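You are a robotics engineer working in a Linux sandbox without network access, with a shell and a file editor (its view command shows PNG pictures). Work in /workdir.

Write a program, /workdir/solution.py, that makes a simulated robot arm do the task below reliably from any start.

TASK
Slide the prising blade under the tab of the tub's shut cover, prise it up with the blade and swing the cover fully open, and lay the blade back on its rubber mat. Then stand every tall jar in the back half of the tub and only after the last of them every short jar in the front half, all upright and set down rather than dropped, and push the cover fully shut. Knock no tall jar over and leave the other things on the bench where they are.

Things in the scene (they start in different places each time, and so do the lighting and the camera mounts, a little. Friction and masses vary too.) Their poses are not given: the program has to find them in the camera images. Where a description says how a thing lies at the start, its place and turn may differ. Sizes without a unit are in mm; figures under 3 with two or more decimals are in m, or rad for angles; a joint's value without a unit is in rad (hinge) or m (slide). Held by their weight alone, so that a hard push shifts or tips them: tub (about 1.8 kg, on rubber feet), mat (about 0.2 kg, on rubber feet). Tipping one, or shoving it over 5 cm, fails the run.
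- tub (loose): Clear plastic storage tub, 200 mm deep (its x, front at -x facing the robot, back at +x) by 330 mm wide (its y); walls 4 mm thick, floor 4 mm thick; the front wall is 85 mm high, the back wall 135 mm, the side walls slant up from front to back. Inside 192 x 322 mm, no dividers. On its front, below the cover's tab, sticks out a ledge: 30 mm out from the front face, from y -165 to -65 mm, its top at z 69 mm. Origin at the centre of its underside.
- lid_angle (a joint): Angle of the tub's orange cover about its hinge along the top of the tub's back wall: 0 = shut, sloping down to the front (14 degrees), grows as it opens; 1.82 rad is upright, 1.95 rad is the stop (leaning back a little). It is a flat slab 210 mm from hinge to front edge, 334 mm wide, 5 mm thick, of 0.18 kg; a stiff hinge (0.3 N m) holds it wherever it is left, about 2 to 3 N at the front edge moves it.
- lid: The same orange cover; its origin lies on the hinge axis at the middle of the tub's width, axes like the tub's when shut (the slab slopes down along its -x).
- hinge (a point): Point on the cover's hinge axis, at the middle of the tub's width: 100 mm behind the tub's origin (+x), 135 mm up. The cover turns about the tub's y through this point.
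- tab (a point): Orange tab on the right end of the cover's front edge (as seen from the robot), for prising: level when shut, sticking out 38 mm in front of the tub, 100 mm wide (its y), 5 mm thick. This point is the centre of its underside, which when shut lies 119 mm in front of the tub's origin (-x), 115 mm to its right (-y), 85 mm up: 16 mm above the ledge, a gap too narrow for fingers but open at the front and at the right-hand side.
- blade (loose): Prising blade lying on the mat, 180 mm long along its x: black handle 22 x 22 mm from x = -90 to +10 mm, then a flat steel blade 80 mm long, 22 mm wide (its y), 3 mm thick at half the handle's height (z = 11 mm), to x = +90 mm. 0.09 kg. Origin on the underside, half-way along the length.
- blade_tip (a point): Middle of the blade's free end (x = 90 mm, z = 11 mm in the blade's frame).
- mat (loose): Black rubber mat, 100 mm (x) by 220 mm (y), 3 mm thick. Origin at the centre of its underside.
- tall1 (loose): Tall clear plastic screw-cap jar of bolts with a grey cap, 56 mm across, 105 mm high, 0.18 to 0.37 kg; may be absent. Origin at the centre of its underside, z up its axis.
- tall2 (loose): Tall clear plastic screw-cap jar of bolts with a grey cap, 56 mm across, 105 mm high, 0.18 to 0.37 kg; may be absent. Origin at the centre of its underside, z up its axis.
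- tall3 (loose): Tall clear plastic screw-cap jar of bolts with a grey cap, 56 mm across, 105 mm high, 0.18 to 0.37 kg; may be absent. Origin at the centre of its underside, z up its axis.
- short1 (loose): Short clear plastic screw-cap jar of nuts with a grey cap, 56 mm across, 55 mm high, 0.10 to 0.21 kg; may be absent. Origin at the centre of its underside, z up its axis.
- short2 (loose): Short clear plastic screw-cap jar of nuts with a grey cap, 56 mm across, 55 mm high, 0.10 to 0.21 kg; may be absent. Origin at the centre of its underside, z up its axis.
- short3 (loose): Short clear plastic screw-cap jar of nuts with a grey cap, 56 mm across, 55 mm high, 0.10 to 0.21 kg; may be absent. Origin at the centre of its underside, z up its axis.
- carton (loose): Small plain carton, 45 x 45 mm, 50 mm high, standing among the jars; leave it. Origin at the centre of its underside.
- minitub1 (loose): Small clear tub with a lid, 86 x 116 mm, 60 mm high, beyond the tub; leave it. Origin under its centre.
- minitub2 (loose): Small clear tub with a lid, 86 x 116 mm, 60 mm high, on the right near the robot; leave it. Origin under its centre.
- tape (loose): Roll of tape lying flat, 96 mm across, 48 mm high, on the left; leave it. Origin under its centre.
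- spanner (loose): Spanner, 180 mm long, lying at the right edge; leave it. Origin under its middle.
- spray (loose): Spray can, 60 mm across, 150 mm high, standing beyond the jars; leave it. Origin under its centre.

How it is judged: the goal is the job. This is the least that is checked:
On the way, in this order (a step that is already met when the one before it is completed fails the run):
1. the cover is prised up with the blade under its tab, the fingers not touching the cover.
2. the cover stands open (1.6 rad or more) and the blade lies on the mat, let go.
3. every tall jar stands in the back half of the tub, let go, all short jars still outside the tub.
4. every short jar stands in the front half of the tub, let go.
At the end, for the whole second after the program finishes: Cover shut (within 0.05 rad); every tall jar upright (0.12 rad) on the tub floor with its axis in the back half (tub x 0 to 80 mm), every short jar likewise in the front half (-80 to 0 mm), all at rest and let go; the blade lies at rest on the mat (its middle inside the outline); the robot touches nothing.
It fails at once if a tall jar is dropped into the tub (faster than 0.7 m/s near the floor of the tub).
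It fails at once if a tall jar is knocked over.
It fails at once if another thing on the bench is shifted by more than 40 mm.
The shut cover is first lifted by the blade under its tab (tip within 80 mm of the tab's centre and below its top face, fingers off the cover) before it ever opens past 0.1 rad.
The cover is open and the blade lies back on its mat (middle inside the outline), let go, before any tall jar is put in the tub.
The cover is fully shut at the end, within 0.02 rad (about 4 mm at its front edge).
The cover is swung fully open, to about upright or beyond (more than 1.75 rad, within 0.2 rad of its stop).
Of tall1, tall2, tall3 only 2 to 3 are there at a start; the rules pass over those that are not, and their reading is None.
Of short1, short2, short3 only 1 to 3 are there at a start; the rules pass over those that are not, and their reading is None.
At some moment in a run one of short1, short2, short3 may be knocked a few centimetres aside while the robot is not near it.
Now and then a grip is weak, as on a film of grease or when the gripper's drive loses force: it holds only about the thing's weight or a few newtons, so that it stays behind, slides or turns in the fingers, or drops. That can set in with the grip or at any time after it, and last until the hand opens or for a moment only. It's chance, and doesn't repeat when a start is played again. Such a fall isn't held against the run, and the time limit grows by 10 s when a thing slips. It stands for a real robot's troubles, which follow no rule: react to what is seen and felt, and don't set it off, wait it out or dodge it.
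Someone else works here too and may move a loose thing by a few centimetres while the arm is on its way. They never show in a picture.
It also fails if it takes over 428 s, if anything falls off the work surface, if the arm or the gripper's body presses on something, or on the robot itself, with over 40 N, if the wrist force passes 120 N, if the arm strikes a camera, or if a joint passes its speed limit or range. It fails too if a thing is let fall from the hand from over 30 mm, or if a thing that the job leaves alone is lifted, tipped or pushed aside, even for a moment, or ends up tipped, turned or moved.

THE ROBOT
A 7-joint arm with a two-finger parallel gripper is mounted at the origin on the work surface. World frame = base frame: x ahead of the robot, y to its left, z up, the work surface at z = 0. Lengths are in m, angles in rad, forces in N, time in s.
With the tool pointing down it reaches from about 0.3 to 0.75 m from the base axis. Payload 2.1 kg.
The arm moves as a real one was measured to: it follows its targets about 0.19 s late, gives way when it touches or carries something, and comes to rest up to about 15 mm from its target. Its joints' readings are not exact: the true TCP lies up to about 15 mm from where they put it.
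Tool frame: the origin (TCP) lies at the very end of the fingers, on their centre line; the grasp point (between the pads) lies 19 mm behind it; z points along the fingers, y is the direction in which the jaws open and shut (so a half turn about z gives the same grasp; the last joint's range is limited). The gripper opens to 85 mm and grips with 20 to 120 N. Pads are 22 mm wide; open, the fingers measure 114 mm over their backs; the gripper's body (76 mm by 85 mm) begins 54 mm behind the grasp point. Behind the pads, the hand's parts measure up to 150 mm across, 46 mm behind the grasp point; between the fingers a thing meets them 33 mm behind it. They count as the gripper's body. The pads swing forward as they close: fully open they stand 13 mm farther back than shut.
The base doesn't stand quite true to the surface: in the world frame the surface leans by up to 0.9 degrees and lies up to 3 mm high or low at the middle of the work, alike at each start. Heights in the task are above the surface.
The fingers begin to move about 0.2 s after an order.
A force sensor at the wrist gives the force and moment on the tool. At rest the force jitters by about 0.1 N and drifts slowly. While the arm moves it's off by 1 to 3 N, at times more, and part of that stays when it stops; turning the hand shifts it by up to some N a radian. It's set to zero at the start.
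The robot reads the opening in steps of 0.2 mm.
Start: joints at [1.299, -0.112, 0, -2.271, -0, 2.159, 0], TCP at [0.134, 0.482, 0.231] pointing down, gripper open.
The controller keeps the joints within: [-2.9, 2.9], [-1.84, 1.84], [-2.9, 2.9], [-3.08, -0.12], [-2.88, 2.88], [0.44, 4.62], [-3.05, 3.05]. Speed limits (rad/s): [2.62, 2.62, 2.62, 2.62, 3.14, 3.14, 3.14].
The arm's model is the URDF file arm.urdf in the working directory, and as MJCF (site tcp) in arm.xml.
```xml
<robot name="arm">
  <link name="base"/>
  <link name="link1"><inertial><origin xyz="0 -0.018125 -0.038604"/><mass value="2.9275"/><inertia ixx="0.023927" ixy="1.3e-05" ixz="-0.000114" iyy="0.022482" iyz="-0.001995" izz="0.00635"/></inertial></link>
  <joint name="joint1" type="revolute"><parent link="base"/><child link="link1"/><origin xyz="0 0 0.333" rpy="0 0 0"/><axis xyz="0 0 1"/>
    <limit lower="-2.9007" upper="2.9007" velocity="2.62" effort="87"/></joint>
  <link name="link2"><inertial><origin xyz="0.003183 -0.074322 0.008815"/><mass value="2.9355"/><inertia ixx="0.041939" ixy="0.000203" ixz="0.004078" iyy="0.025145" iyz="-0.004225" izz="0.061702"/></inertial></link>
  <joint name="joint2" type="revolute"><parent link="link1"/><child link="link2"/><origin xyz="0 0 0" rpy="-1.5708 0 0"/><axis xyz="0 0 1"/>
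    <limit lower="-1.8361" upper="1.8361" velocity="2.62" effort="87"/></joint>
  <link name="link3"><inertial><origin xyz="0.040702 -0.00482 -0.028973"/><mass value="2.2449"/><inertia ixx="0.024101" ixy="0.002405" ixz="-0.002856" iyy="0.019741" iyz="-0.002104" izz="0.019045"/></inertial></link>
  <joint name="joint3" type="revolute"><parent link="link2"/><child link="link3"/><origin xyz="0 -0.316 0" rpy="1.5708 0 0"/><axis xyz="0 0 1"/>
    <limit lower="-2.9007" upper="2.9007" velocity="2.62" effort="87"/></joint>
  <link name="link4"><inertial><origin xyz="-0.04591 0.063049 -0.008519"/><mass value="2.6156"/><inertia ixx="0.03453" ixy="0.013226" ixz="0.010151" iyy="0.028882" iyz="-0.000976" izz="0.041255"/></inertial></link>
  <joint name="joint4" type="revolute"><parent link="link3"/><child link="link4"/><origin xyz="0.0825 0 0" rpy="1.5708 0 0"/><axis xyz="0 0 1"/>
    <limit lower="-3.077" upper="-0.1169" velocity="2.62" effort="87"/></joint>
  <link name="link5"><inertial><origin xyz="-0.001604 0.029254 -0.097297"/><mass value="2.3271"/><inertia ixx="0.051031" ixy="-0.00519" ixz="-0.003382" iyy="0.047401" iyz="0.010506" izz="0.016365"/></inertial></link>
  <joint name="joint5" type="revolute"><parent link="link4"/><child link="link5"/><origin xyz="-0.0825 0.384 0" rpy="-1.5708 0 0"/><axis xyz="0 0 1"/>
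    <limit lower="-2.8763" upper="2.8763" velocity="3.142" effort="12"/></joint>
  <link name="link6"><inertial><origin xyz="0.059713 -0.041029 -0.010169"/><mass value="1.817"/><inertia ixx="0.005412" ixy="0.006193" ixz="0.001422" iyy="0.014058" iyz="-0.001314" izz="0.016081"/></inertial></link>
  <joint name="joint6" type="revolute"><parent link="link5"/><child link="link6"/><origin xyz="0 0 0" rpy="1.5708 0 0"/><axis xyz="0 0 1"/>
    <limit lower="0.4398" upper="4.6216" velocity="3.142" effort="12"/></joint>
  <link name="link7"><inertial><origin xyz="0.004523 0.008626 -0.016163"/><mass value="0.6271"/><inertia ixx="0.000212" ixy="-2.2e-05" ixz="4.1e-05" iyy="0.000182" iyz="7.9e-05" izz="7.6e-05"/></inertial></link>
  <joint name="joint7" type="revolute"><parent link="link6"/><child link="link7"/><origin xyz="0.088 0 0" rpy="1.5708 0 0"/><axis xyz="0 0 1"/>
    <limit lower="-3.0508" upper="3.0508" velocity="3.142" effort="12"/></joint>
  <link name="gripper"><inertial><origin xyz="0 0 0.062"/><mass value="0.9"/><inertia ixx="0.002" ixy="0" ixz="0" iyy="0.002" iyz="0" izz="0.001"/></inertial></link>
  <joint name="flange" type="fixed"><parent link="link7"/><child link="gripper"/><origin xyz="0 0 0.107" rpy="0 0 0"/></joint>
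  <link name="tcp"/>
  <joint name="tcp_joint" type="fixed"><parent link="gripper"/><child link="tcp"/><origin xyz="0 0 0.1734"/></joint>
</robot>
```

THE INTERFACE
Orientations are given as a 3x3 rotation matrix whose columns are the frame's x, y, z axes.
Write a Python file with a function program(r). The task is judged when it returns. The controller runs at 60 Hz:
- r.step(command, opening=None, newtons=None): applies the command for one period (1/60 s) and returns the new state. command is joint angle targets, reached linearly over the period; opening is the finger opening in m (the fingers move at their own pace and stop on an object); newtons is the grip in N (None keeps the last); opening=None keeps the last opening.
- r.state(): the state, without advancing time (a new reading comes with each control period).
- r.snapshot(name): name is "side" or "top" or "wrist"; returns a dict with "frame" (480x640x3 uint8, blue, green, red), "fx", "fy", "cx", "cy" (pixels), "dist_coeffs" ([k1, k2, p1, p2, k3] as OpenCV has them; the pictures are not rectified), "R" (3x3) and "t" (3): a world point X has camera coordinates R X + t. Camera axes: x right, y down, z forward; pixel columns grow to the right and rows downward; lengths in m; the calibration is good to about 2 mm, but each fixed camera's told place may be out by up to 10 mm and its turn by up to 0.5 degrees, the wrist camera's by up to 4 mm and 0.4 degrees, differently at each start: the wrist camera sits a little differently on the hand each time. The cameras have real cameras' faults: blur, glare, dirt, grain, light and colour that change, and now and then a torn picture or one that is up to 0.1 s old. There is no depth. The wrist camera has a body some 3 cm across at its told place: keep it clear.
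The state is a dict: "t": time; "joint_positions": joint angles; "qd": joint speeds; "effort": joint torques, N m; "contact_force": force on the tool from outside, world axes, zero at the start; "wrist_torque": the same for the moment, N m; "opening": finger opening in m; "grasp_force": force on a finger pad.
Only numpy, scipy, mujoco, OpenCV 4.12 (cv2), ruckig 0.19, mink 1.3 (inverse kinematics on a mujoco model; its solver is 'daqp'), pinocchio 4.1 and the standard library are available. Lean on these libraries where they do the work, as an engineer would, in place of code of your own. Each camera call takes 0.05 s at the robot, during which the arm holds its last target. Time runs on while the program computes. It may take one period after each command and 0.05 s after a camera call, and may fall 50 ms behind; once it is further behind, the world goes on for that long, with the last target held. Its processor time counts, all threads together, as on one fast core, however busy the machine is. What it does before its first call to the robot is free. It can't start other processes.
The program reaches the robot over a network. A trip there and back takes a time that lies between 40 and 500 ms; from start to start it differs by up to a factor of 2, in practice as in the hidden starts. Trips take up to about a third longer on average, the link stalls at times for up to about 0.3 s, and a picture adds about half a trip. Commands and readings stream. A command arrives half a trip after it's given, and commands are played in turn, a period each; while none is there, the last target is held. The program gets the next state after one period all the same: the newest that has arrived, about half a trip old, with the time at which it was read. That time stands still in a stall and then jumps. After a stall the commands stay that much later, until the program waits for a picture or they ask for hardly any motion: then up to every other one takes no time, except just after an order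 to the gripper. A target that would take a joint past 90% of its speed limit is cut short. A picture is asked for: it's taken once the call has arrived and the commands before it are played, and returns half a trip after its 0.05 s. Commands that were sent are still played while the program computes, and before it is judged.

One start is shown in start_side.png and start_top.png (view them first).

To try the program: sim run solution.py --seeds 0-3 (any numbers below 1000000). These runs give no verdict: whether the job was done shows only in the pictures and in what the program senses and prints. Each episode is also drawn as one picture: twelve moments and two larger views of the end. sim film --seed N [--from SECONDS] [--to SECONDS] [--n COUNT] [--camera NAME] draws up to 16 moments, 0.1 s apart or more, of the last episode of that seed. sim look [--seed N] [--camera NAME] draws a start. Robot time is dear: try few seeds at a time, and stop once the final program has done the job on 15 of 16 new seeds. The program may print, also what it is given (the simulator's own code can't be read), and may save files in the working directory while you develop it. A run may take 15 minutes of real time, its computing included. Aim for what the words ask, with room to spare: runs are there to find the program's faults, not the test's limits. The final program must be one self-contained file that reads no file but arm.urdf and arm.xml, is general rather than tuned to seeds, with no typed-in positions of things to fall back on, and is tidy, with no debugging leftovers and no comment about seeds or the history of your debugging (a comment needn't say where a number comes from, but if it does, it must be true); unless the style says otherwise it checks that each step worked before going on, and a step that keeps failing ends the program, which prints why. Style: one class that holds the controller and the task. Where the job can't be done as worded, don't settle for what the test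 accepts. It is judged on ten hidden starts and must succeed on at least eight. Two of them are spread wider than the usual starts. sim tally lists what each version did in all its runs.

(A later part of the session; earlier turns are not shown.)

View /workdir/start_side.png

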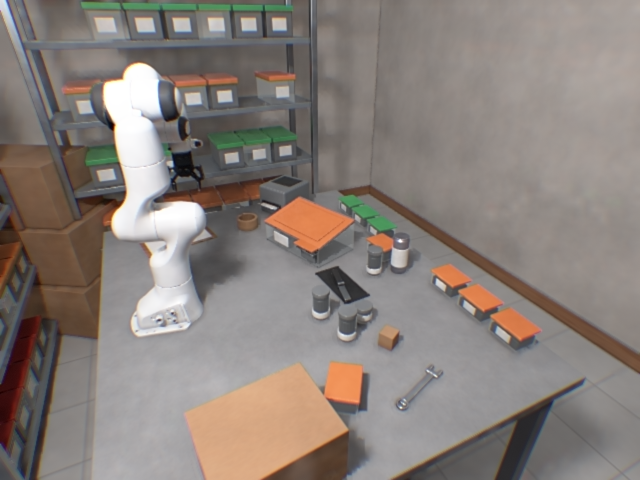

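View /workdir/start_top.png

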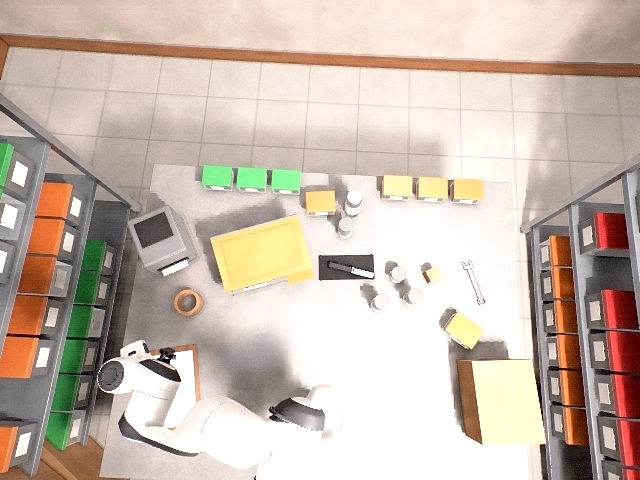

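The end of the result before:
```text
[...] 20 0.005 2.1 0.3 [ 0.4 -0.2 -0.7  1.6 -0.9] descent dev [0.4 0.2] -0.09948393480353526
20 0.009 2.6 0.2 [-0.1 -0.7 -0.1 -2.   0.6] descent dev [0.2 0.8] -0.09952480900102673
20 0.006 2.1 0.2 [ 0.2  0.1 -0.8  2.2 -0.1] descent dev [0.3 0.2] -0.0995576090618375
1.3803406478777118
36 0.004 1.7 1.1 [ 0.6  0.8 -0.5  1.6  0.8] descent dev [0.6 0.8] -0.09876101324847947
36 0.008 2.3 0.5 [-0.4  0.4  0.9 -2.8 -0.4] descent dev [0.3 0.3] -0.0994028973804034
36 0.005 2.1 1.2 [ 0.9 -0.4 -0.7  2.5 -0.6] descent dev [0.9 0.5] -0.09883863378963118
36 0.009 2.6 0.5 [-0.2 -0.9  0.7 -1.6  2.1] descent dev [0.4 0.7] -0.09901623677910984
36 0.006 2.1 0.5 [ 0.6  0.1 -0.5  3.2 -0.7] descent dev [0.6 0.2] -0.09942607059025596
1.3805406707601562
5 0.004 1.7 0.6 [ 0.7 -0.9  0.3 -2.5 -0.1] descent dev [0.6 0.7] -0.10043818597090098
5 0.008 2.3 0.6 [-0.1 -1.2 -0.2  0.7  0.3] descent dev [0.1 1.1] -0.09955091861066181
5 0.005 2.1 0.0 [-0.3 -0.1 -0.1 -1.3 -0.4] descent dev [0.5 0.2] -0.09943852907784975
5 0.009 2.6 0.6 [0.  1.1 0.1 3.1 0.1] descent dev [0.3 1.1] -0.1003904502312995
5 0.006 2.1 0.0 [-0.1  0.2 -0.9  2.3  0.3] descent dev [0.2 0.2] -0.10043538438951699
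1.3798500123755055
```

```bash
cd /workdir; cat > dev/t5.py <<'E'
from off import *
log,pics=pickle.load(open('data/r0.pkl','rb'))
T=TubTask(Fake(pics)); V=[T.look() for _ in pics[:11]]; T.study(V[1:]); W=[T.look() for _ in pics[11:]]
print(T.values)
ims=[]
v=W[1]; p,R=T.tool(v.q)
marks=np.array([[x,y,z] for x in np.arange(-.02,.09,.01) for y,z in((.011,.022),(-.011,.022),(.011,.0125),(-.011,.0125)) if (x<.015)==(z>.02)])
ims.append(draw(v,[((marks-BLADE_GRIP)*(-1,1,-1))@R.T+p])[:800,500:1000])
v=W[6]; b=find_blade([v],T.mat,.05,MAT_TOP); ims.append(draw(v,[placed(b,marks),placed(b,BLADE_EDGES[::4,0])])[:800,450:950])
v=W[7]; f=find_cover([v],T.tub); print(f,T.tub); ims.append(draw(v,[cover_outline(*f,v)])[100:900,200:])
cv2.imwrite('pics/m.png',np.hstack(ims))
E
python dev/t5.py
```

View /workdir/pics/m.png

```text
  22.4 s  found 2 tall and 3 short jars
[ 0.0098  0.     -0.0079  0.0197 -0.0001  0.0097 -0.0004  0.0075 -0.0021 -0.0003  0.0001  0.0018  0.0034  0.0023  0.004 ]
(array([0.4747, 0.2687, 0.0003, 0.4   ]), np.float64(1.8966683561952946)) [0.4813 0.252  0.     0.3961]
```

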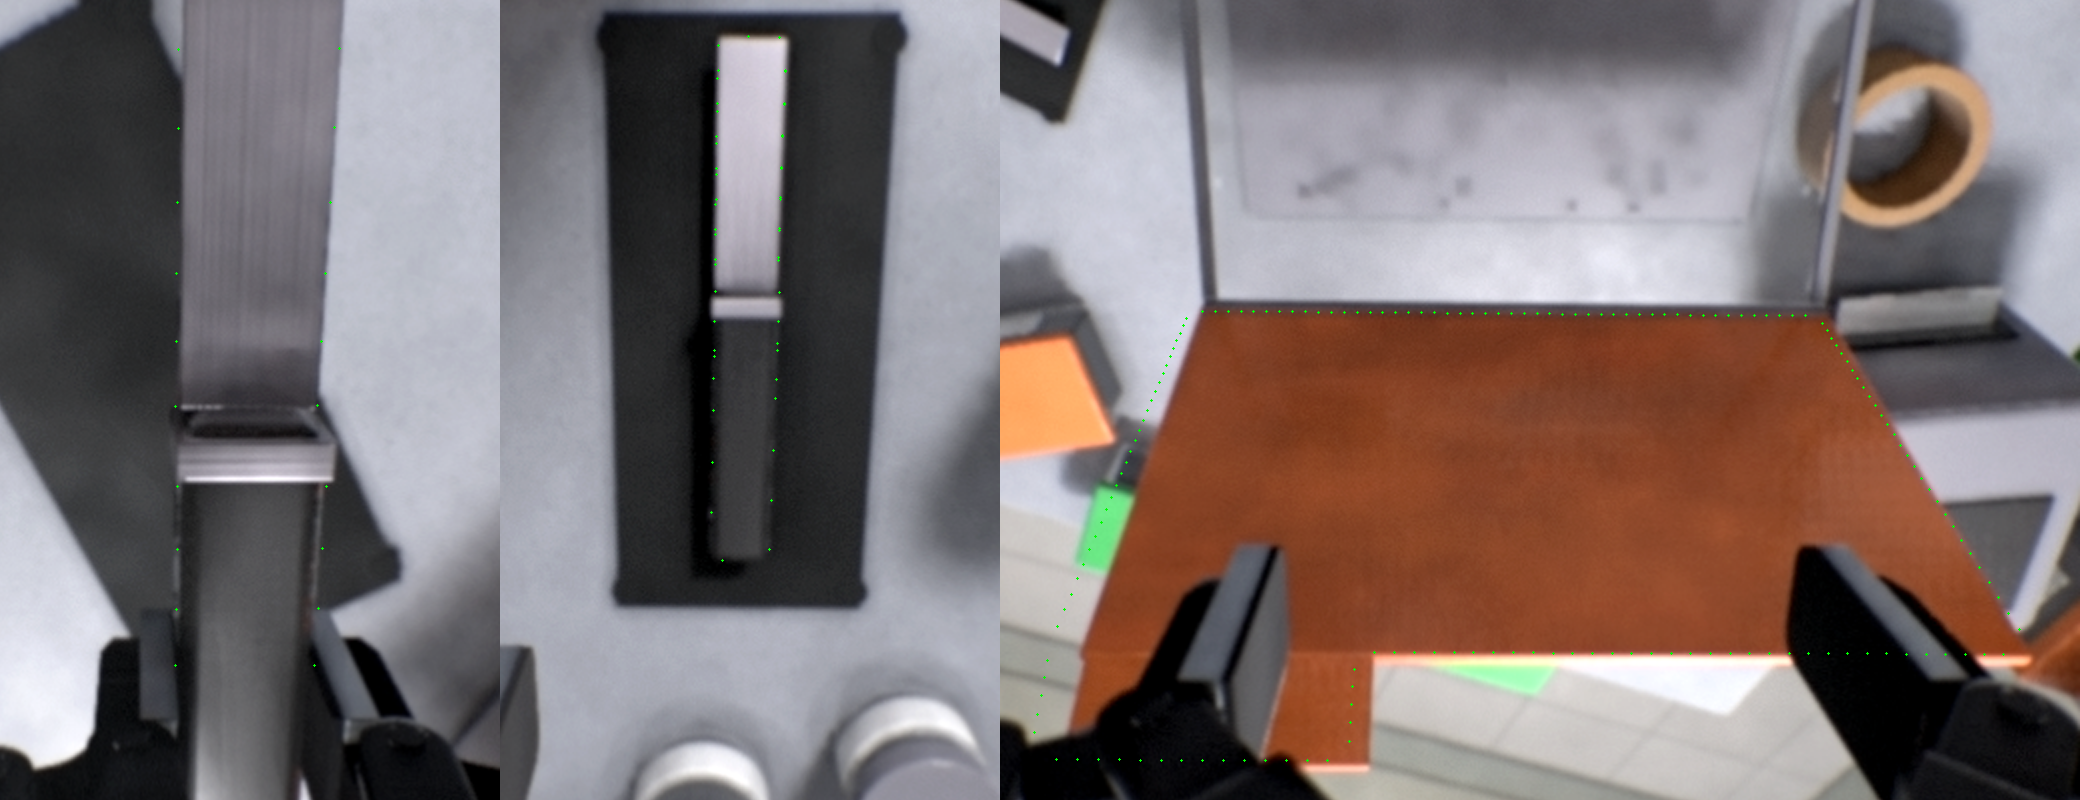

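```bash
cd /workdir; python - <<'E'
s=open('solution.py').read()
def rep(a,b):
    global s
    assert s.count(a)>=1,a
    s=s.replace(a,b)
def between(a,b,new):
    global s
    i=s.index(a); j=s.index(b,i); s=s[:i]+new+s[j:]
between('# The parts of a wrist picture','\n# ---------------------------------------------------------------- geometry','''# The parts of a wrist picture that a held thing hides.
BLADE_SHADE = [(315, 0), (440, 0), (440, 480), (315, 480)]
JAR_SHADE = [(310, 165), (410, 165), (490, 310), (490, 480), (265, 480), (265, 310)]

''')
between('def make_view','def project','''def make_view(shot, opening, shade=None):
    """A rectified wrist picture in log brightness, its orange parts, and where the hand is not in the way."""
    K = np.array([[shot["fx"], 0, shot["cx"]], [0, shot["fy"], shot["cy"]], [0, 0, 1.0]])
    frame = cv2.undistort(shot["frame"], K, np.asarray(shot["dist_coeffs"], float))
    image = cv2.log(cv2.GaussianBlur(frame.astype(np.float32), (0, 0), 1.0) + float(0.15 * frame.mean() + 1))
    du, dv = np.array([122, 20]) * (1 - opening / OPEN)
    left = [(0, 480), (0, 395), (130 + du, 372 - dv), (205 + du, 308 - dv), (258 + du, 308 - dv), (262 + du, 420), (300 + du, 450)]
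    right = [(500 - du, 450), (470 - du, 390), (478 - du, 308 - dv), (545 - du, 308 - dv), (640, 370 - dv), (640, 480)]
    valid = np.zeros(frame.shape[:2], np.uint8)
    valid[8:-8, 8:-8] = 1
    for polygon in filter(None, (left + right, shade)):
        cv2.fillPoly(valid, [np.array(polygon, np.int32)], 0)
    return SimpleNamespace(K=K, frame=frame, image=image, valid=valid, orange=np.clip((redness(image) - 0.15) / 0.45, 0, 1))


''')
rep('''def find_edges(view, outline, reach, hue=False):
    """The picture's edges within reach pixels of an outline; with hue, only changes of colour count."""''','''def find_edges(view, outline, reach, orange=False):
    """The picture's edges within reach pixels of an outline; optionally only those of orange things."""''')
between('    profile = np.exp(sum(','    left, mid, right','''    profile = sum(sample(view.orange if orange else view.image, lines + k * along[:, None]) for k in (-2, 0, 2)) / 3
    if orange:
        slope = 0.15 * np.abs(profile[:, 2:] - profile[:, :-2])
    else:
        profile = np.exp(profile)
        slope = np.sqrt(np.mean((profile[:, 2:] - profile[:, :-2]) ** 2, 2)) / profile.mean((1, 2))[:, None]
''')
rep('hue=False','orange=False');rep('reach, hue)','reach, orange)')
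rep('''matches = [m for m in matches if m.visible >= 0.3 * len(m.keep) and m.keep.any()]''','''matches = [m for m in matches if m.visible >= least_visible * len(m.keep) and m.keep.any()]''')
rep('''reaches=(8, 4, 2), orange=False):''','''reaches=(8, 4, 2), orange=False, least_visible=0.3):''')
rep('def find_caps(views, grid, heights, floor=0.0):','def find_caps(views, grid, heights, floor=0.0, least_merit=1.1):')
rep('if best < 0.3:','if best < 0.25 * least_merit:');rep('best + support > 1.1','best + support > least_merit')
between('def find_cover','\n# ---------------------------------------------------------------- controller','''def find_cover(view, tub, angle, angle_known):
    """The tub's pose and the cover's angle, or None. The tub may have been moved by some centimetres."""
    def coverage(p):
        corners = project(view, placed(p[:4], swung(COVER_CORNERS, p[4]))) / 4
        inside = cv2.fillPoly(np.zeros(gain.shape, np.uint8), [np.clip(corners, -999, 999).astype(np.int32)], 1)
        return gain[inside > 0].sum() - np.linalg.norm((p - start)[:4] * (1, 1, 1, 0.1)) * 200

    gain = ((view.orange - 0.5) * view.valid)[::4, ::4]
    params = start = np.r_[tub, angle]
    steps = np.linspace(-1, 1, 13)
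    for scale in (1.0, 0.5, 0.2):
        if not angle_known:
            params = max((np.r_[params[:4], a] for a in np.arange(0, COVER_STOP + 0.02, 0.025)), key=coverage)
        params = max((params + 0.06 * scale * np.array([x, y, 0, 0, 0]) for x in steps for y in steps), key=coverage)
        params = max((params + (0, 0, 0, 0.2 * scale * turn, 0) for turn in steps), key=coverage)
    fit, support = fit_outline([view], lambda p, _: cover_outline(p[:4], p[4], view), params,
                               (0.01, 0.01, 0.0005, 0.03, 0.005 if angle_known else 0.05), (12, 8, 4, 3), True, 0.08)
    return (np.r_[fit[:2], 0, fit[3]], max(fit[4], 0)) if support > 0.55 else None

''')
rep('''        self.told_mount = self.mount = None
''','''        self.told_mount = self.mount = None
''')
between('    def halt(self)','    def feeler','''    def halt(self):
        """Draws the goal back to where the arm was stopped."""
        start, stopped = self.goal, self.state["joint_positions"]
        for goal in np.linspace(start, stopped, 10 + int(np.abs(stopped - start).max() / 0.5 / DT)):
            self.tick(goal, learn=False)
        self.friction_sign[:] = 0
        return True

''')
rep('''    def look(self):
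        """A wrist picture with the arm at rest."""
        self.hold(0.3)''','''    def look(self, shade=None):
        """A wrist picture with the arm at rest."""
        self.hold(0.25)''')
rep('''make_view(shot, OPEN_HAND if self.state["opening"] > 0.08 else CLOSED_HAND)''','''make_view(shot, self.state["opening"], shade)''')
rep('''        for name, outline, pose in (("tub", shut_outline, self.tub), ("mat", mat_outline, self.mat)):
            if fit_outline(views, outline, pose, [0.001] * 4, (2,))[1] < 0.4:
                raise RuntimeError(f"the {name} was not found")
''','''        for name, outline, pose in (("tub", shut_outline, self.tub), ("mat", mat_outline, self.mat)):
            if max(fit_outline([view], outline, pose, [0.001] * 4, (3,))[1] for view in views) < 0.5:
                raise RuntimeError(f"the {name} was not found")
''')
rep('''        self.stowed = {TALL: 0, SHORT: 0}
''','''        self.stowed = []
''')
rep('''BLADE_EDGES = np''','''HELD_EDGES = np.concatenate([STEEL_EDGES[STEEL_EDGES[:, 0, 0] < 0.065],
                             edges([(0.0105, -0.01, 0.022), (0.0105, 0.01, 0.022)], 0.001)])
BLADE_EDGES = np''')
between('    def jars(self','def program','''    def jars(self, height=None):
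        """The jars that are not yet stowed."""
        return [cap for cap in self.caps if cap.height in ((height,) if height else (TALL, SHORT))]

    def note_caps(self, seen):
        """Takes freshly seen caps in place of what was known of the same spots."""
        def apart(cap, centres):
            return all(np.linalg.norm((cap.centre - centre)[:2]) > 0.045 for centre in centres)

        stowed = [placed(self.tub, cap.centre) for cap in self.stowed]
        cans = [cap.centre for cap in self.caps if cap.height == CAN_HEIGHT]
        seen = [cap for cap in seen if apart(cap, stowed + cans) and np.hypot(*cap.centre[:2]) < 0.79]
        self.caps = seen + [cap for cap in self.caps if apart(cap, [c.centre for c in seen])]

    def sweep(self):
        """Looks over the bench again for jars."""
        self.opening = OPEN
        self.rise(0.26)
        self.note_caps(find_caps(self.tour(SWEEP), self.jar_area, (SHORT, TALL)))

    def obstacles(self, near, ignore=None):
        """Points (x, y, height) on everything around a place."""
        tub = [TUB_RIM, swung(COVER_EDGES[:, 0], self.cover_angle)] + [CAP_EDGES[:, 0] + cap.centre for cap in self.stowed]
        caps = [ring(0.032 if cap.height == CAN_HEIGHT else JAR_RADIUS)[:, 0] + cap.centre for cap in self.caps if cap is not ignore]
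        points = np.concatenate([self.clutter, placed(self.tub, np.concatenate(tub))] + caps)
        return points[np.linalg.norm(points[:, :2] - near[:2], axis=1) < 0.15]

    def over_tub(self, point, tilt=0.0):
        return hand_pose(placed(self.tub, point), self.tub[3], tilt)

    def rise(self, z):
        here = self.pose_at(self.goal)
        if here[2] < z - 0.005:
            self.move((at_height(here, z), 0.2))

    def measure_tub(self, view, angle_known=True):
        """Updates the tub's pose and the cover's angle from a view; tells whether that worked."""
        found = find_cover(view, self.tub, self.cover_angle, angle_known)
        if found:
            if np.linalg.norm((found[0] - self.tub)[:2]) > 0.01:
                self.say("the tub has been moved")
            self.say(f"# tub {found[0] - self.tub} {found[1]}")
            self.tub, self.cover_angle = found[0], self.cover_angle if angle_known else found[1]
        return bool(found)

    def inspect_cover(self):
        """Looks down on the tub to measure its pose and its cover's angle."""
        self.opening = OPEN
        for x, y in ((-0.02, 0.0), (-0.04, -0.04), (0.0, 0.04)):
            pose = self.over_tub((x, y, 0.44), 0.25 if self.cover_angle > 0.5 else 0.12)
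            self.move((at_height(self.pose_at(self.goal), 0.42), FAST), (pose, FAST))
            if self.measure_tub(self.look(), angle_known=False):
                self.say(f"the cover stands at {self.cover_angle:.2f} rad")
                return
        raise RuntimeError("the cover cannot be made out")

    def measure_mat(self, view):
        grid = make_grid(self.mat, 0.2, 0.004)
        for start in (self.mat, find_mat([view], grid)):
            fit, support = fit_outline([view], lambda p, _: placed(p, MAT_EDGES), start, (0.01, 0.01, 0.0005, 0.05))
            if support > 0.7:
                self.say(f"# mat {fit - self.mat} {support}")
                self.mat = np.r_[fit[:2], 0, fit[3]]
                return

    # ------------------------------------------------------------ the blade

    def holds(self, width):
        return abs(self.state["opening"] - width) < 0.006

    def spot_blade(self):
        """Finds the blade from straight above it, searching the bench if it is not where it was."""
        self.opening = OPEN
        self.rise(0.19)
        for _ in range(TRIES):
            if self.blade is None:
                self.rise(0.3)
                stations = [(bearing(self.mat) + turn, radius, 0.40, 0.0, 0.0) for turn, radius in ((0, 0.56), (0.2, 0.44), (0.4, 0.54))]
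                self.blade = find_blade(self.tour(stations), (self.mat + self.tub) / 2, 0.3, MAT_TOP)
                continue
            known = self.blade
            pose = hand_pose(placed(known, (0.0, 0, 0.19)), known[3] + np.pi)
            if not self.reachable(pose):
                pose = hand_pose(placed(known, (0.0, 0, 0.19)), bearing(known))
            self.move((at_height(pose, max(pose[2], self.pose_at(self.goal)[2] - 0.05)), FAST), (pose, FAST))
            view = self.look()
            self.measure_mat(view)
            self.blade = find_blade([view], known, 0.08, MAT_TOP)
            if self.blade is not None and np.abs(placed(self.blade, BLADE_TIP) - placed(known, BLADE_TIP)).max() < 0.025:
                return
        raise RuntimeError("the blade cannot be found")

    def pick_blade(self):
        """Takes the blade by its handle, the camera over the steel; tells whether it is in the hand."""
        self.spot_blade()
        grasp = hand_pose(placed(self.blade, BLADE_GRIP), self.blade[3] + np.pi)
        obstacles = self.obstacles(grasp)
        self.opening = next((w for w in (0.054, 0.046) if hand_clearance(grasp, w, obstacles) > 0.008), 0.038)
        self.say(f"# blade {self.blade} clearance {hand_clearance(grasp, self.opening, obstacles)}")
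        self.move((at_height(grasp, 0.13), 0.2))
        self.settle(0.003)
        if self.move((at_height(grasp, 0.04), MEDIUM), (grasp, SLOW), stop=self.feeler(UP, 6)) and self.tool()[0][2] > 0.014:
            return False
        self.say(f"# at {self.pose_at() - grasp}")
        self.grip(0, 100)
        if not self.holds(BLADE_WIDTH):
            self.grip(0.05)
            return False
        self.weight = 0.9
        self.move((at_height(grasp, 0.025), SLOW))
        return True

    def blade_is_firm(self, view):
        """Whether the blade still sits in the fingers as it was gripped."""
        def outline(p, _):
            return (((HELD_EDGES - BLADE_GRIP) @ rot_y(p[3]).T + p[:3]) * (-1, 1, -1)) @ axes.T + point

        point, axes = self.tool(view.q)
        plain = SimpleNamespace(**{**vars(view), "valid": np.ones_like(view.valid)})
        fit, support = fit_outline([plain], outline, np.zeros(4), (0.004, 0.002, 0.002, 0.04), (14, 6, 3))
        self.say(f"# in hand {fit} {support} {self.state['grasp_force']}")
        firm = (self.holds(BLADE_WIDTH) and self.state["grasp_force"] > 0.5 * self.newtons
                and support > 0.5 and abs(fit[0]) < 0.006 and abs(fit[3]) < 0.12)
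        if not firm:
            self.say("the blade has slipped")
        return firm

    def prise(self):
        """Slides the held blade under the tab and swings the cover to its stop with it.

        Gives up, clear of the cover, as soon as something is amiss."""
        def pose(tip_point, slant):
            yaw = self.tub[3] + slant + np.pi
            return hand_pose(placed(self.tub, tip_point) - hand_axes(yaw, 0) @ tip, yaw)

        def merit(slant):
            poses = [pose(p, slant) for p in (before, under, arc[-1])]
            if not all(map(self.reachable, poses)):
                return -1
            return min(hand_clearance(p, BLADE_WIDTH, self.obstacles(p)) for p in poses[:2]) - 0.01 * abs(slant - 0.6)

        def tip_now():
            point, axes = self.tool()
            return local(self.tub, point + axes @ tip)

        tip = (BLADE_TIP - BLADE_GRIP) * (-1, 1, -1)
        start = max(self.cover_angle - 0.12, 0)
        under = swung(PRISE_POINT, start)
        before = under - (0.048, 0, 0)
        angles = np.linspace(start, COVER_STOP + 0.04, 28)
        arc = [swung(PRISE_POINT + (np.interp(a, (0.15, 0.5), (0, 0.008)), 0, 0), a) for a in angles]

        if not self.blade_is_firm(self.look(BLADE_SHADE)):
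            return
        self.rise(0.18)
        for shift in (0.0, 0.04, -0.04):
            self.move((pose((-0.16, shift, max(0.24, under[2] + 0.06)), 1.5), FAST))
            view = self.look(BLADE_SHADE)
            if not self.blade_is_firm(view):
                return
            if self.measure_tub(view) or self.cover_angle > 0.8:
                break
        else:
            return
        slant = max(np.arange(0.3, 1.3, 0.1), key=merit)
        self.say(f"# slant {slant} {merit(slant)}")
        self.move((pose(before + (0, 0, 0.07), slant), FAST))

        if self.cover_angle < 0.04:
            # Touching the top of the tab with the tip shows how high the tip really is.
            on_tab = PRISE_POINT + (-0.006, 0, 0.0145)
            self.move((pose(on_tab + (0, 0, 0.03), slant), MEDIUM), (pose(on_tab + (0, 0, 0.012), slant), SLOW))
            self.settle(0.002)
            touched = self.move((pose(on_tab - (0, 0, 0.014), slant), CREEP), stop=self.feeler(UP, 2.0), learn=False)
            error = tip_now()[2] - on_tab[2]
            self.say(f"# touch {touched} {error}")
            self.move((pose(on_tab + (0, 0, 0.016), slant), SLOW), (pose(before + (0, 0, 0.03), slant), 0.08))
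            if not touched or abs(error) > 0.011:
                self.say("the tab is not where it was seen")
                return
            tip = tip + (0, 0, error + 0.001)

        self.move((pose(before, slant), SLOW))
        self.settle()
        self.move((pose(under, slant), 0.035), stop=self.feeler(-rot_z(self.tub[3])[:, 0], 3.5))
        self.hold(self.delay)
        self.say(f"# inserted {tip_now()}")
        if tip_now()[0] > under[0] - 0.010:
            for part in (slice(0, 5), slice(5, 16), slice(16, None)):
                speed = SLOW if part.start == 0 else 0.09
                pushed = self.move(*[(pose(p, slant), speed) for p in arc[part]], stop=self.overload(7), learn=False)
                if not self.blade_is_firm(self.look(BLADE_SHADE)) or pushed:
                    break
            self.say(f"# swung {tip_now()} {arc[-1]}")
        else:
            self.say("the blade did not go under the tab")
        here = self.pose_at(self.goal)
        self.move((here - np.r_[0.07 * rot_z(self.tub[3])[:, 0], 0, 0], MEDIUM))

    def lay_blade(self):
        """Lays the held blade along the middle of the mat, letting it turn level if it hangs askew."""
        def release_pose():
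            ways = [self.mat + (0, 0, MAT_TOP, turn) for turn in (np.pi / 2, -np.pi / 2)]
            self.blade = min(ways, key=lambda p: abs(hand_pose(p[:3], p[3] + np.pi)[3] - yaw))
            return hand_pose(placed(self.blade, BLADE_GRIP), self.blade[3] + np.pi)

        yaw = self.pose_at()[3]
        if self.holds(BLADE_WIDTH):
            if np.linalg.norm((self.pose_at() - self.blade[[0, 1, 2, 3, 3]])[:2]) > 0.05 or self.pose_at()[2] > 0.05:
                self.rise(0.24)
                self.move((at_height(release_pose(), 0.24), FAST))
                view = self.look(BLADE_SHADE)
                self.measure_mat(view)
                release = release_pose()
                self.move((at_height(release, 0.025), MEDIUM) if self.blade_is_firm(view) else (at_height(release, 0.16), MEDIUM))
            release = hand_pose(placed(self.blade, BLADE_GRIP), self.blade[3] + np.pi)
            self.newtons = 20
            self.settle(0.003)
            touched = self.move((at_height(release, 0.02), 0.04), (release - (0, 0, 0.012, 0, 0), CREEP), stop=self.feeler(UP, 2.5), learn=False)
            drop = self.tool()[0][2] - release[2]
            self.say(f"# laid {touched} {self.pose_at() - release}")
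            if drop > 0.006:
                length = BLADE_TIP[0] - BLADE_GRIP[0]
                arc = [release + np.r_[placed((0, 0, 0, self.blade[3]), length * np.array([1 - np.cos(a), 0, np.sin(a)])), 0, 0]
                       for a in np.linspace(np.arcsin(min(drop / length, 0.98)), -0.03, 8)]
                self.move((self.pose_at(self.goal) + (0, 0, 0.01, 0, 0), SLOW), (arc[0] + (0, 0, 0.01, 0, 0), MEDIUM))
                self.move(*[(p, SLOW) for p in arc], stop=self.feeler(UP, 15), learn=False)
        self.weight = 0
        self.grip(0.044)
        self.move((self.pose_at(self.goal) + (0, 0, 0.02, 0, 0), SLOW), (at_height(self.pose_at(self.goal), max(0.19, self.pose_at()[2])), 0.2))

    def blade_on_mat(self):
        self.spot_blade()
        self.say(f"# blade on mat at {local(self.mat, self.blade[:3])}")
        return np.all(np.abs(local(self.mat, self.blade[:3])[:2]) < (0.035, 0.07))

    def open_cover(self):
        """Opens the cover with the blade and leaves the blade on its mat."""
        for _ in range(TRIES + 2):
            if not self.pick_blade():
                self.say("the blade was missed")
                continue
            if self.cover_angle < FULLY_OPEN:
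                self.prise()
            self.lay_blade()
            laid = self.blade_on_mat()
            if self.cover_angle < FULLY_OPEN:
                self.cover_angle = COVER_STOP
                self.inspect_cover()
                self.move((self.over_tub((-0.06, -0.2, 0.32)), FAST))
            if laid and self.cover_angle >= FULLY_OPEN:
                return
        raise RuntimeError("the cover could not be opened and the blade laid back")

    # ------------------------------------------------------------ the jars

    def best_grasp(self, jar):
        """The hand pose and opening that take a jar with most room to spare, and that room."""
        obstacles, options = self.obstacles(jar.centre, jar), []
        tilt = GRIP_TILT[jar.height]
        for turn in np.arange(-2.4, 2.41, 0.15):
            yaw = bearing(jar.centre) + turn
            pads = jar.centre + (0, 0, PAD_CENTRE - GRIP_DEPTH[jar.height])
            pose = hand_pose(pads + PAD_CENTRE * hand_axes(yaw, tilt)[:, 2], yaw, tilt)
            for opening in (0.084, 0.076, 0.068):
                room = min(hand_clearance(pose, opening, obstacles), 0.018)
                options.append((min(room, opening / 2 - JAR_RADIUS) + 0.5 * room - 0.001 * abs(turn), pose, opening, room))
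        for _, pose, opening, room in sorted(options, key=lambda option: -option[0]):
            if self.reachable(pose) and self.reachable(at_height(pose, 0.22)):
                return pose, opening, room
        return None, None, -1.0

    def spot_jar(self, jar, view, reach):
        """Finds a jar again, and notes its neighbours; None if it is gone."""
        seen = find_caps([view], make_grid(jar.centre, reach + 0.035, 0.0015), (SHORT, TALL))
        if not any(np.linalg.norm(cap.centre - jar.centre) < 0.045 for cap in seen):
            faint = find_caps([view], make_grid(jar.centre, 0.04, 0.0015), (jar.height,), least_merit=0.8)
            seen += [cap for cap in faint if np.linalg.norm(cap.centre - jar.centre) < 0.006]
        self.say(f"# sees {[((c.centre - jar.centre).round(4), round(float(c.merit), 2)) for c in seen]}")
        self.caps = [cap for cap in self.caps if cap is not jar]
        self.note_caps(seen)
        same = [cap for cap in self.jars(jar.height) if any(cap is c for c in seen)]
        return min(same, key=lambda cap: np.linalg.norm(cap.centre - jar.centre), default=None)

    def pick_jar(self, jar):
        """Grips a jar; returns the hand pose, or None if that failed."""
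        grasp, self.opening, room = self.best_grasp(jar)
        self.move((at_height(grasp, 0.22), FAST), (at_height(grasp, HOVER), FAST))
        for _ in range(3):
            expected = jar.centre
            jar = self.spot_jar(jar, self.look(), 0.11)
            if jar is None or self.best_grasp(jar)[0] is None:
                return None
            if np.linalg.norm(jar.centre - expected) > 0.01 or hand_clearance(grasp, self.opening, self.obstacles(grasp, jar)) < room - 0.003:
                grasp, self.opening, room = self.best_grasp(jar)
                self.move((at_height(grasp, HOVER), FAST))
                continue
            grasp[:3] += jar.centre - expected
            self.say(f"# jar {jar.centre} room {room} opening {self.opening} turn {grasp[3] - bearing(grasp)}")
            self.move((at_height(grasp, jar.height + 0.035), 0.15))
            self.settle(0.002)
            close = find_caps([self.look()], make_grid(jar.centre, 0.04, 0.001), (jar.height,), least_merit=0.7)
            self.say(f"# close {[((c.centre - jar.centre).round(4), round(float(c.merit), 2)) for c in close]}")
            if close and np.linalg.norm((close[0].centre - jar.centre)[:2]) < 0.005:
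                break
            self.move((at_height(grasp, HOVER), 0.2))
        else:
            return None
        if not self.move((grasp, 0.07), stop=self.feeler(UP, 5)):
            self.say(f"# at {self.pose_at() - grasp}")
            opening = self.opening
            self.grip(0, 80)
            if self.holds(JAR_WIDTH) and self.state["grasp_force"] > 0.5 * self.newtons:
                self.caps = [cap for cap in self.caps if cap is not jar]
                return grasp
            self.grip(opening)
        self.say("the jar was not gripped")
        return None

    def carry_jar(self, height, grasp):
        """Lifts the gripped jar and brings it over the tub, which is measured again; False if the jar is lost."""
        lift = grasp[2] + 0.140
        self.weight = JAR_WEIGHT[height]
        self.move((grasp + (0, 0, 0.015, 0, 0), SLOW), (grasp + (0, 0, 0.05, 0, 0), MEDIUM), (at_height(grasp, lift), 0.2))
        self.hold(self.delay - 0.2)
        if not self.holds(JAR_WIDTH):
            return False
        self.move((self.over_tub((-0.04, -0.26, lift), grasp[4]), FAST), (self.over_tub((-0.04, -0.1, 0.21), 0.2), FAST),
                  (self.over_tub((0.02, 0, 0.225), 0.28), 0.2))
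        for y in (0.05, -0.05, None):
            if self.measure_tub(self.look(JAR_SHADE)) or not self.holds(JAR_WIDTH):
                return self.holds(JAR_WIDTH)
            if y is None:
                raise RuntimeError("the tub cannot be made out")
            self.move((self.over_tub((0.02, y, 0.27), 0.36), 0.2))

    def set_down_jar(self, height, grasp):
        """Stands the held jar in a free place of its half and checks that it is there."""
        def room(slot):
            return min([np.linalg.norm(cap.centre[:2] - slot) for cap in self.stowed] + [0.075])

        x, y = max(SLOTS[height], key=room)
        release = self.over_tub((x + PAD_CENTRE * np.sin(grasp[4]), y, grasp[2] + TUB_FLOOR), grasp[4])
        self.move((at_height(release, grasp[2] + 0.14), 0.2))
        self.settle(0.002)
        pushed = self.feeler(UP, 4.0)
        if not self.move((release + (0, 0, 0.045, 0, 0), 0.10), (release + (0, 0, 0.008, 0, 0), SLOW), stop=pushed):
            self.move((release - (0, 0, 0.015, 0, 0), CREEP), stop=pushed, learn=False)
        self.say(f"# down {self.pose_at() - release} {self.state['opening']}")
        if self.tool()[0][2] - release[2] > GRIP_DEPTH[height] and self.holds(JAR_WIDTH):
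            self.say("the jar met something on its way down")
            return None
        self.weight = 0
        self.grip(0.066)
        here = self.pose_at(self.goal)
        self.move((here + (0, 0, 0.04, 0, 0), 0.07), (at_height(here, HOVER + 0.01), 0.2))
        return placed(self.tub, (x, y, 0))

    def check_stowed(self, height, spot):
        """Whether a jar stands at the spot; it is counted as stowed if that is well inside its half."""
        self.opening = OPEN
        for shift in ((0, 0, 0), (0.03, 0, 0.02), (-0.03, 0, 0.02)):
            self.move((self.pose_at(self.goal) + np.r_[shift, 0, 0], FAST))
            caps = find_caps([self.look()], make_grid(spot, 0.05, 0.0015), (height,), TUB_FLOOR, least_merit=0.75)
            self.say(f"# placed {[(local(self.tub, c.centre), round(float(c.merit), 2)) for c in caps]}")
            for cap in caps[:1]:
                x, y, _ = cap.centre = local(self.tub, cap.centre)
                if abs(x - SLOTS[height][0][0]) < (0.02 if height == TALL else 0.035):
                    self.stowed.append(cap)
                    return True
        return False

    def stow_jar(self, jar):
        height = jar.height
        grasp = self.pick_jar(jar)
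        if grasp is None:
            return False
        spot = None
        if self.carry_jar(height, grasp):
            spot = self.set_down_jar(height, grasp)
        if spot is not None and self.check_stowed(height, spot):
            return True
        self.say("the jar was lost")
        self.weight = 0
        self.grip(OPEN)
        return False

    def stow(self, height):
        """Stows all jars of one height."""
        failures, swept = 0, False
        while sum(cap.height == height for cap in self.stowed) < len(SLOTS[height]):
            jars = [jar for jar in self.jars(height) if self.best_grasp(jar)[0] is not None]
            if not jars and swept:
                break
            if not jars:
                self.sweep()
                swept = True
                continue
            stowed = self.stow_jar(max(jars, key=lambda jar: self.best_grasp(jar)[2]))
            self.rise(HOVER)
            if np.all(np.abs(local(self.tub, self.tool()[0])[:2]) < 0.17):
                self.move((self.over_tub((-0.04, -0.2, 0.22)), FAST))
            failures += not stowed
            swept = swept and stowed
            if failures > TRIES + 2:
                raise RuntimeError("stowing a jar keeps failing")
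        self.say(f"{sum(cap.height == height for cap in self.stowed)} {'tall' if height == TALL else 'short'} jars are stowed")

    # ------------------------------------------------------------ shutting

    def shut_cover(self):
        """Hooks the closed fingers behind the cover, draws it forward and presses it down."""
        def pose(angle, off):
            slope = angle - SLOPE
            return self.over_tub(HINGE + rot_y(slope) @ (-0.180, 0.0, 0.007 + off), np.interp(slope, (0.6, 1.6), (0, tilt)))

        self.inspect_cover()
        for _ in range(TRIES):
            for tilt in (0.2, 0.3, 0.4, 0.5, 0.6):
                behind = pose(self.cover_angle, 0.035)
                if self.reachable(at_height(behind, 0.39)):
                    break
            self.grip(0, 40)
            self.move((at_height(behind, 0.39), FAST))
            gap = None
            if not self.move((behind, MEDIUM), stop=self.feeler(UP, 5)):
                self.move(*[(pose(a, 0.011 * abs(np.sin(a - SLOPE))), 0.11) for a in np.linspace(self.cover_angle, 0.12, 20)], learn=False)
                shut = pose(0, 0)
                if self.move((shut - (0, 0, 0.04, 0, 0), 0.025), stop=self.feeler(UP, 10), learn=False):
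                    gap = self.tool()[0][2] - shut[2]
                self.say(f"# pressed {gap}")
                self.cover_angle = 0.0
            self.inspect_cover()
            if gap is not None and gap < 0.005 and self.cover_angle < 0.04:
                return
        raise RuntimeError("the cover does not shut")

    def run(self):
        try:
            self.survey()
            self.open_cover()
            self.stow(TALL)
            self.stow(SHORT)
            self.shut_cover()
            self.say("done")
        except RuntimeError as error:
            self.say(f"stopped: {error}")


''')
rep('''    def force(self):''','''    def overload(self, newtons):
        """A test for a steady push on the hand in any direction, beyond what is felt now."""
        rest, felt = self.force(), deque(maxlen=8)

        def pushed():
            felt.append(np.linalg.norm(self.state["contact_force"] - rest))
            return min(felt) > newtons
        return pushed

    def force(self):''')
rep("rest, felt = self.force(), deque(maxlen=5)","rest, felt = self.force(), deque([0.0], maxlen=5)")
rep("rest, felt = self.force(), deque(maxlen=8)","rest, felt = self.force(), deque([0.0], maxlen=8)")
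rep('OPEN = 0.085\n','OPEN = 0.085\nPAD_CENTRE = 0.019\nUP = np.array([0, 0, 1.0])\n')
rep('COVER_STOP = 1.95\n','COVER_STOP, FULLY_OPEN = 1.95, 1.85\nJAR_WIDTH, BLADE_WIDTH = 0.055, 0.021\nJAR_WEIGHT = {TALL: 2.7, SHORT: 1.5}\n')
rep('PAD_EDGES = np.conc','''TUB_RIM = edges([(-0.13, -0.165, 0.07), (-0.1, -0.165, 0.085), (0.1, -0.165, 0.135), (0.1, 0.165, 0.135),
                 (-0.1, 0.165, 0.085), (-0.1, -0.165, 0.085)], 0.004)[:, 0]
PAD_EDGES = np.conc''')
open('solution.py','w').write(s)
E
sed -i 's/^v=W\[7\].*/v=W[7]; f=find_cover(v,T.tub,0,False); print(f,T.tub); ims.append(draw(v,[cover_outline(*f,v)])[100:900,200:]); print(find_cover(W[2],T.tub,0,True),find_cover(W[-1],T.tub,1.95,False),find_cover(W[10],T.tub,f[1],True),find_cover(W[14],T.tub,f[1],True)); [T.blade_is_firm(W[i]) for i in (1,2,3,4,5)]/' dev/t5.py; python dev/t5.py; OMP_NUM_THREADS=1 python dev/shape.py
```

View /workdir/pics/m.png

```text
  22.4 s  found 2 tall and 3 short jars
[ 0.0098 -0.     -0.0079  0.0197 -0.0002  0.0097 -0.0004  0.0078 -0.0022 -0.0003  0.0001  0.0018  0.0034  0.0022  0.004 ]
(array([0.4729, 0.2754, 0.    , 0.3965]), np.float64(1.9069904087275347)) [0.4813 0.2518 0.     0.396 ]
(array([0.4701, 0.2739, 0.    , 0.3918]), np.float64(0.0006706412994139483)) (array([0.4693, 0.2734, 0.    , 0.3995]), np.float64(0.003813353384676542)) None None
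 255.9 s  # in hand [-0.0009 -0.0009 -0.0014  0.0218] 0.9655172413793104 0.0
 255.9 s  the blade has slipped
 255.9 s  # in hand [-0.0013 -0.001  -0.001   0.0415] 0.9482758620689655 0.0
 255.9 s  the blade has slipped
 255.9 s  # in hand [-0.0015 -0.0008 -0.0017  0.0421] 0.9482758620689655 0.0
 255.9 s  the blade has slipped
 255.9 s  # in hand [-0.0007 -0.0009 -0.0018  0.0146] 0.896551724137931 0.0
 255.9 s  the blade has slipped
 255.9 s  # in hand [-0.0004 -0.0006 -0.0011  0.0115] 0.9827586206896551 0.0
 255.9 s  the blade has slipped
  20.5 s  found 1 tall and 3 short jars
0.4032690782277112 [ 0.0094  0.002  -0.0036  0.0214 -0.0042  0.0115 -0.0019  0.0083  0.0013  0.0004 -0.0002  0.0001  0.0015  0.0002  0.0007] 
     [ 0.3 -1.1 -0.3  1.3  0.4  0.1 -0.   0.1  0.1  0.1  0.1 -0.2]
  34.8 s  found 2 tall and 1 short jars
0.3301059583584133 [ 0.014  -0.0104 -0.0007  0.0077 -0.0068  0.0234  0.0036  0.0131  0.0024 -0.0009 -0.0006 -0.0002  0.0001 -0.0001  0.0009] 
     [-0.7  0.8 -0.2 -0.  -0.5  0.   0.6  0.1 -0.1  0.1 -0.2 -0.1]
  34.8 s  found 2 tall and 1 short jars
0.45820256003149273 [ 0.0222 -0.0045  0.002   0.0136  0.0009  0.0175  0.0002  0.0124 -0.0024 -0.0006 -0.0002 -0.0001  0.0013 -0.      0.0009] 
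     [-0.4  0.4 -0.2  0.6 -0.5  0.4  0.6  0.4  0.   0.5  0.  -0.1]
  20.6 s  found 2 tall and 2 short jars
0.4460082735850765 [ 0.0172 -0.0042  0.0013  0.0157 -0.0047  0.0185  0.0001  0.0124 -0.0026  0.0003 -0.0005 -0.0001  0.0013 -0.0014  0.0009] 
     [-0.9 -0.1 -1.1 -0.  -0.6 -0.5  0.4  0.  -0.   0.  -0.1 -0.1]
  24.1 s  found 3 tall and 1 short jars
0.4603559706731897 [ 0.016  -0.0071  0.0052  0.0126 -0.0094  0.0182 -0.0009  0.0123  0.0014 -0.0003 -0.0003  0.      0.0015 -0.0008  0.0009] 
     [-1.5  0.4 -0.6 -0.  -0.4 -0.   0.5 -0.  -0.   0.  -0.  -0.1]
  22.7 s  found 2 tall and 3 short jars
0.4853932855013051 [ 0.0229 -0.0027  0.0108  0.0133 -0.0076  0.014   0.0005  0.0108  0.0021 -0.0004 -0.     -0.0001  0.0034 -0.0012  0.0008] 
     [-0.3  0.5 -0.1  0.6 -1.2  0.4  0.6 -0.3 -0.3 -0.3 -0.3 -0.2]
```

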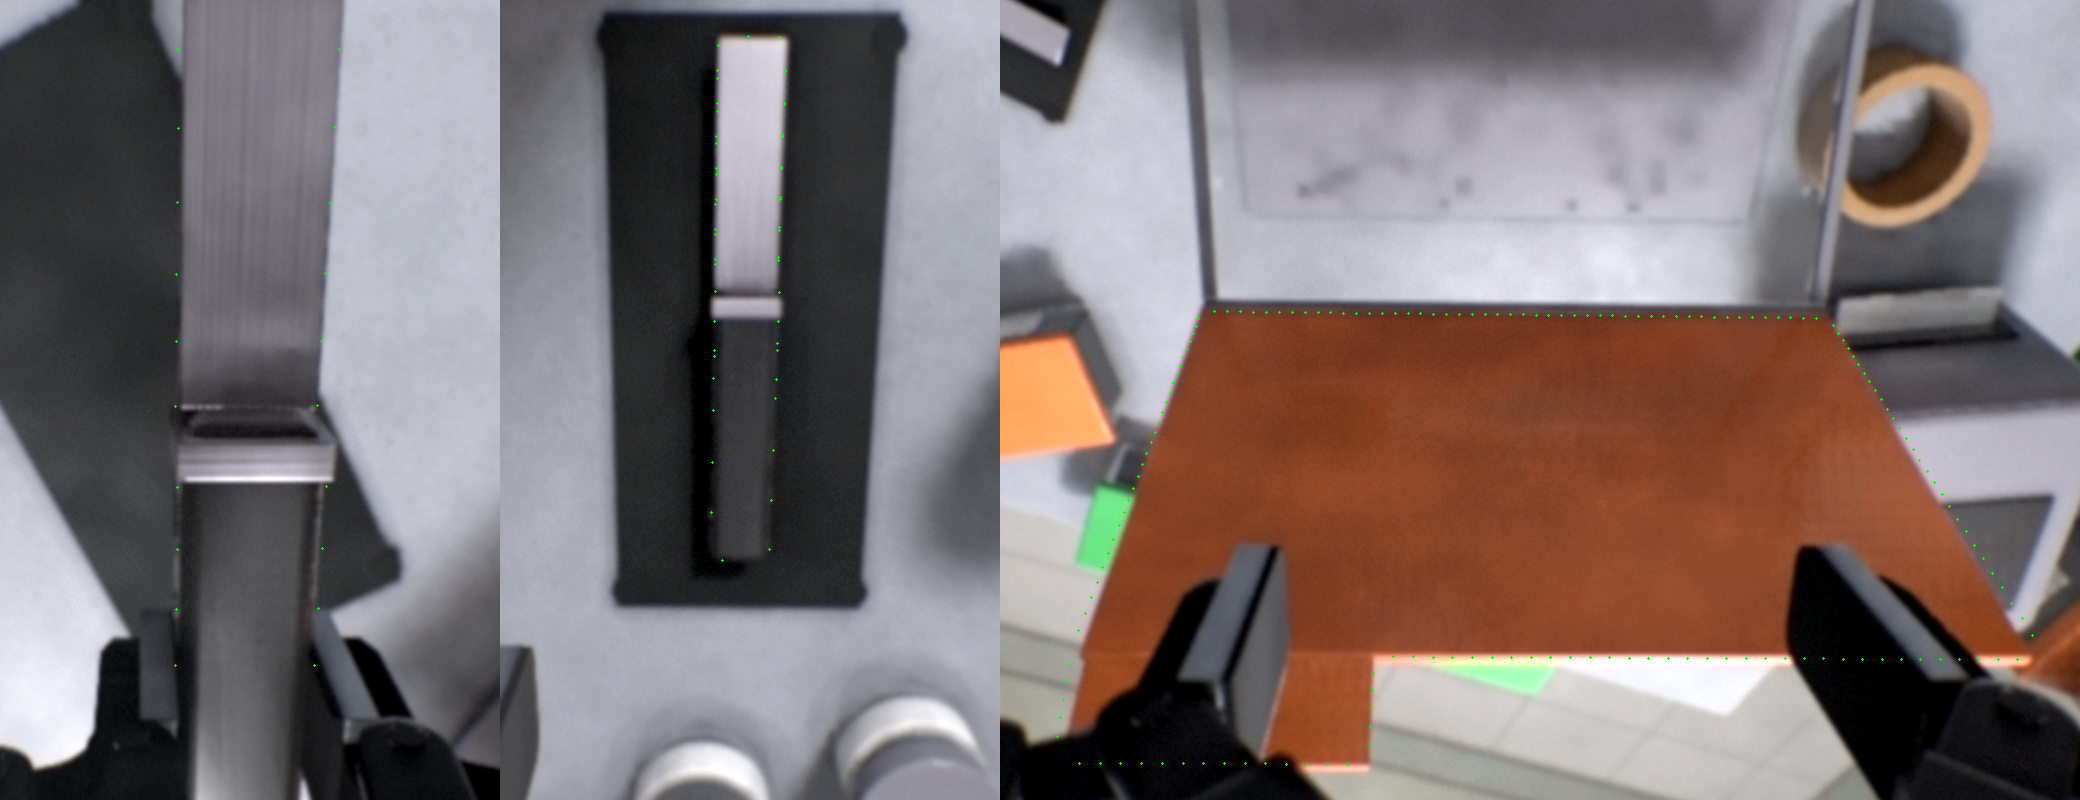

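```bash
cd /workdir; cat > dev/t6.py <<'E'
from off import *
import solution as S
log,pics=pickle.load(open('data/r0.pkl','rb'))
T=TubTask(Fake(pics)); V=[T.look() for _ in pics[:11]]; T.study(V[1:]); W=[T.look() for _ in pics[11:]]
E0=S.COVER_EDGES.copy(); k=E0[:,0,0]>.0985
for h in(0,.004,.007,.01):
    S.COVER_EDGES=E0.copy(); S.COVER_EDGES[k]+=np.array([-.97,0,-.243])*h
    print(h,[find_cover(v,T.tub,0,False) for v in (W[7],W[-2])], find_cover(W[11],T.tub,1.95,True))
E
python dev/t6.py
```

```text
  22.4 s  found 2 tall and 3 short jars
0 [(array([0.4729, 0.2754, 0.    , 0.3965]), np.float64(1.9069904087275347)), (array([0.4718, 0.2777, 0.    , 0.3965]), np.float64(1.9059092043479695))] (array([0.4811, 0.2519, 0.    , 0.4014]), np.float64(1.949999621048494))
0.004 [(array([0.4703, 0.2747, 0.    , 0.3972]), np.float64(1.9207584815780312)), (array([0.4689, 0.2776, 0.    , 0.397 ]), np.float64(1.919269348134647))] (array([0.4778, 0.2505, 0.    , 0.4014]), np.float64(1.949993710364893))
0.007 [(array([0.4685, 0.2736, 0.    , 0.3978]), np.float64(1.9308297675696615)), (array([0.4667, 0.2774, 0.    , 0.3975]), np.float64(1.9298163964050168))] (array([0.4753, 0.2494, 0.    , 0.4013]), np.float64(1.9499850238163925))
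0.01 [(array([0.4667, 0.2719, 0.    , 0.3972]), np.float64(1.941790333498128)), (array([0.4645, 0.2773, 0.    , 0.3968]), np.float64(1.939668790452658))] None
```

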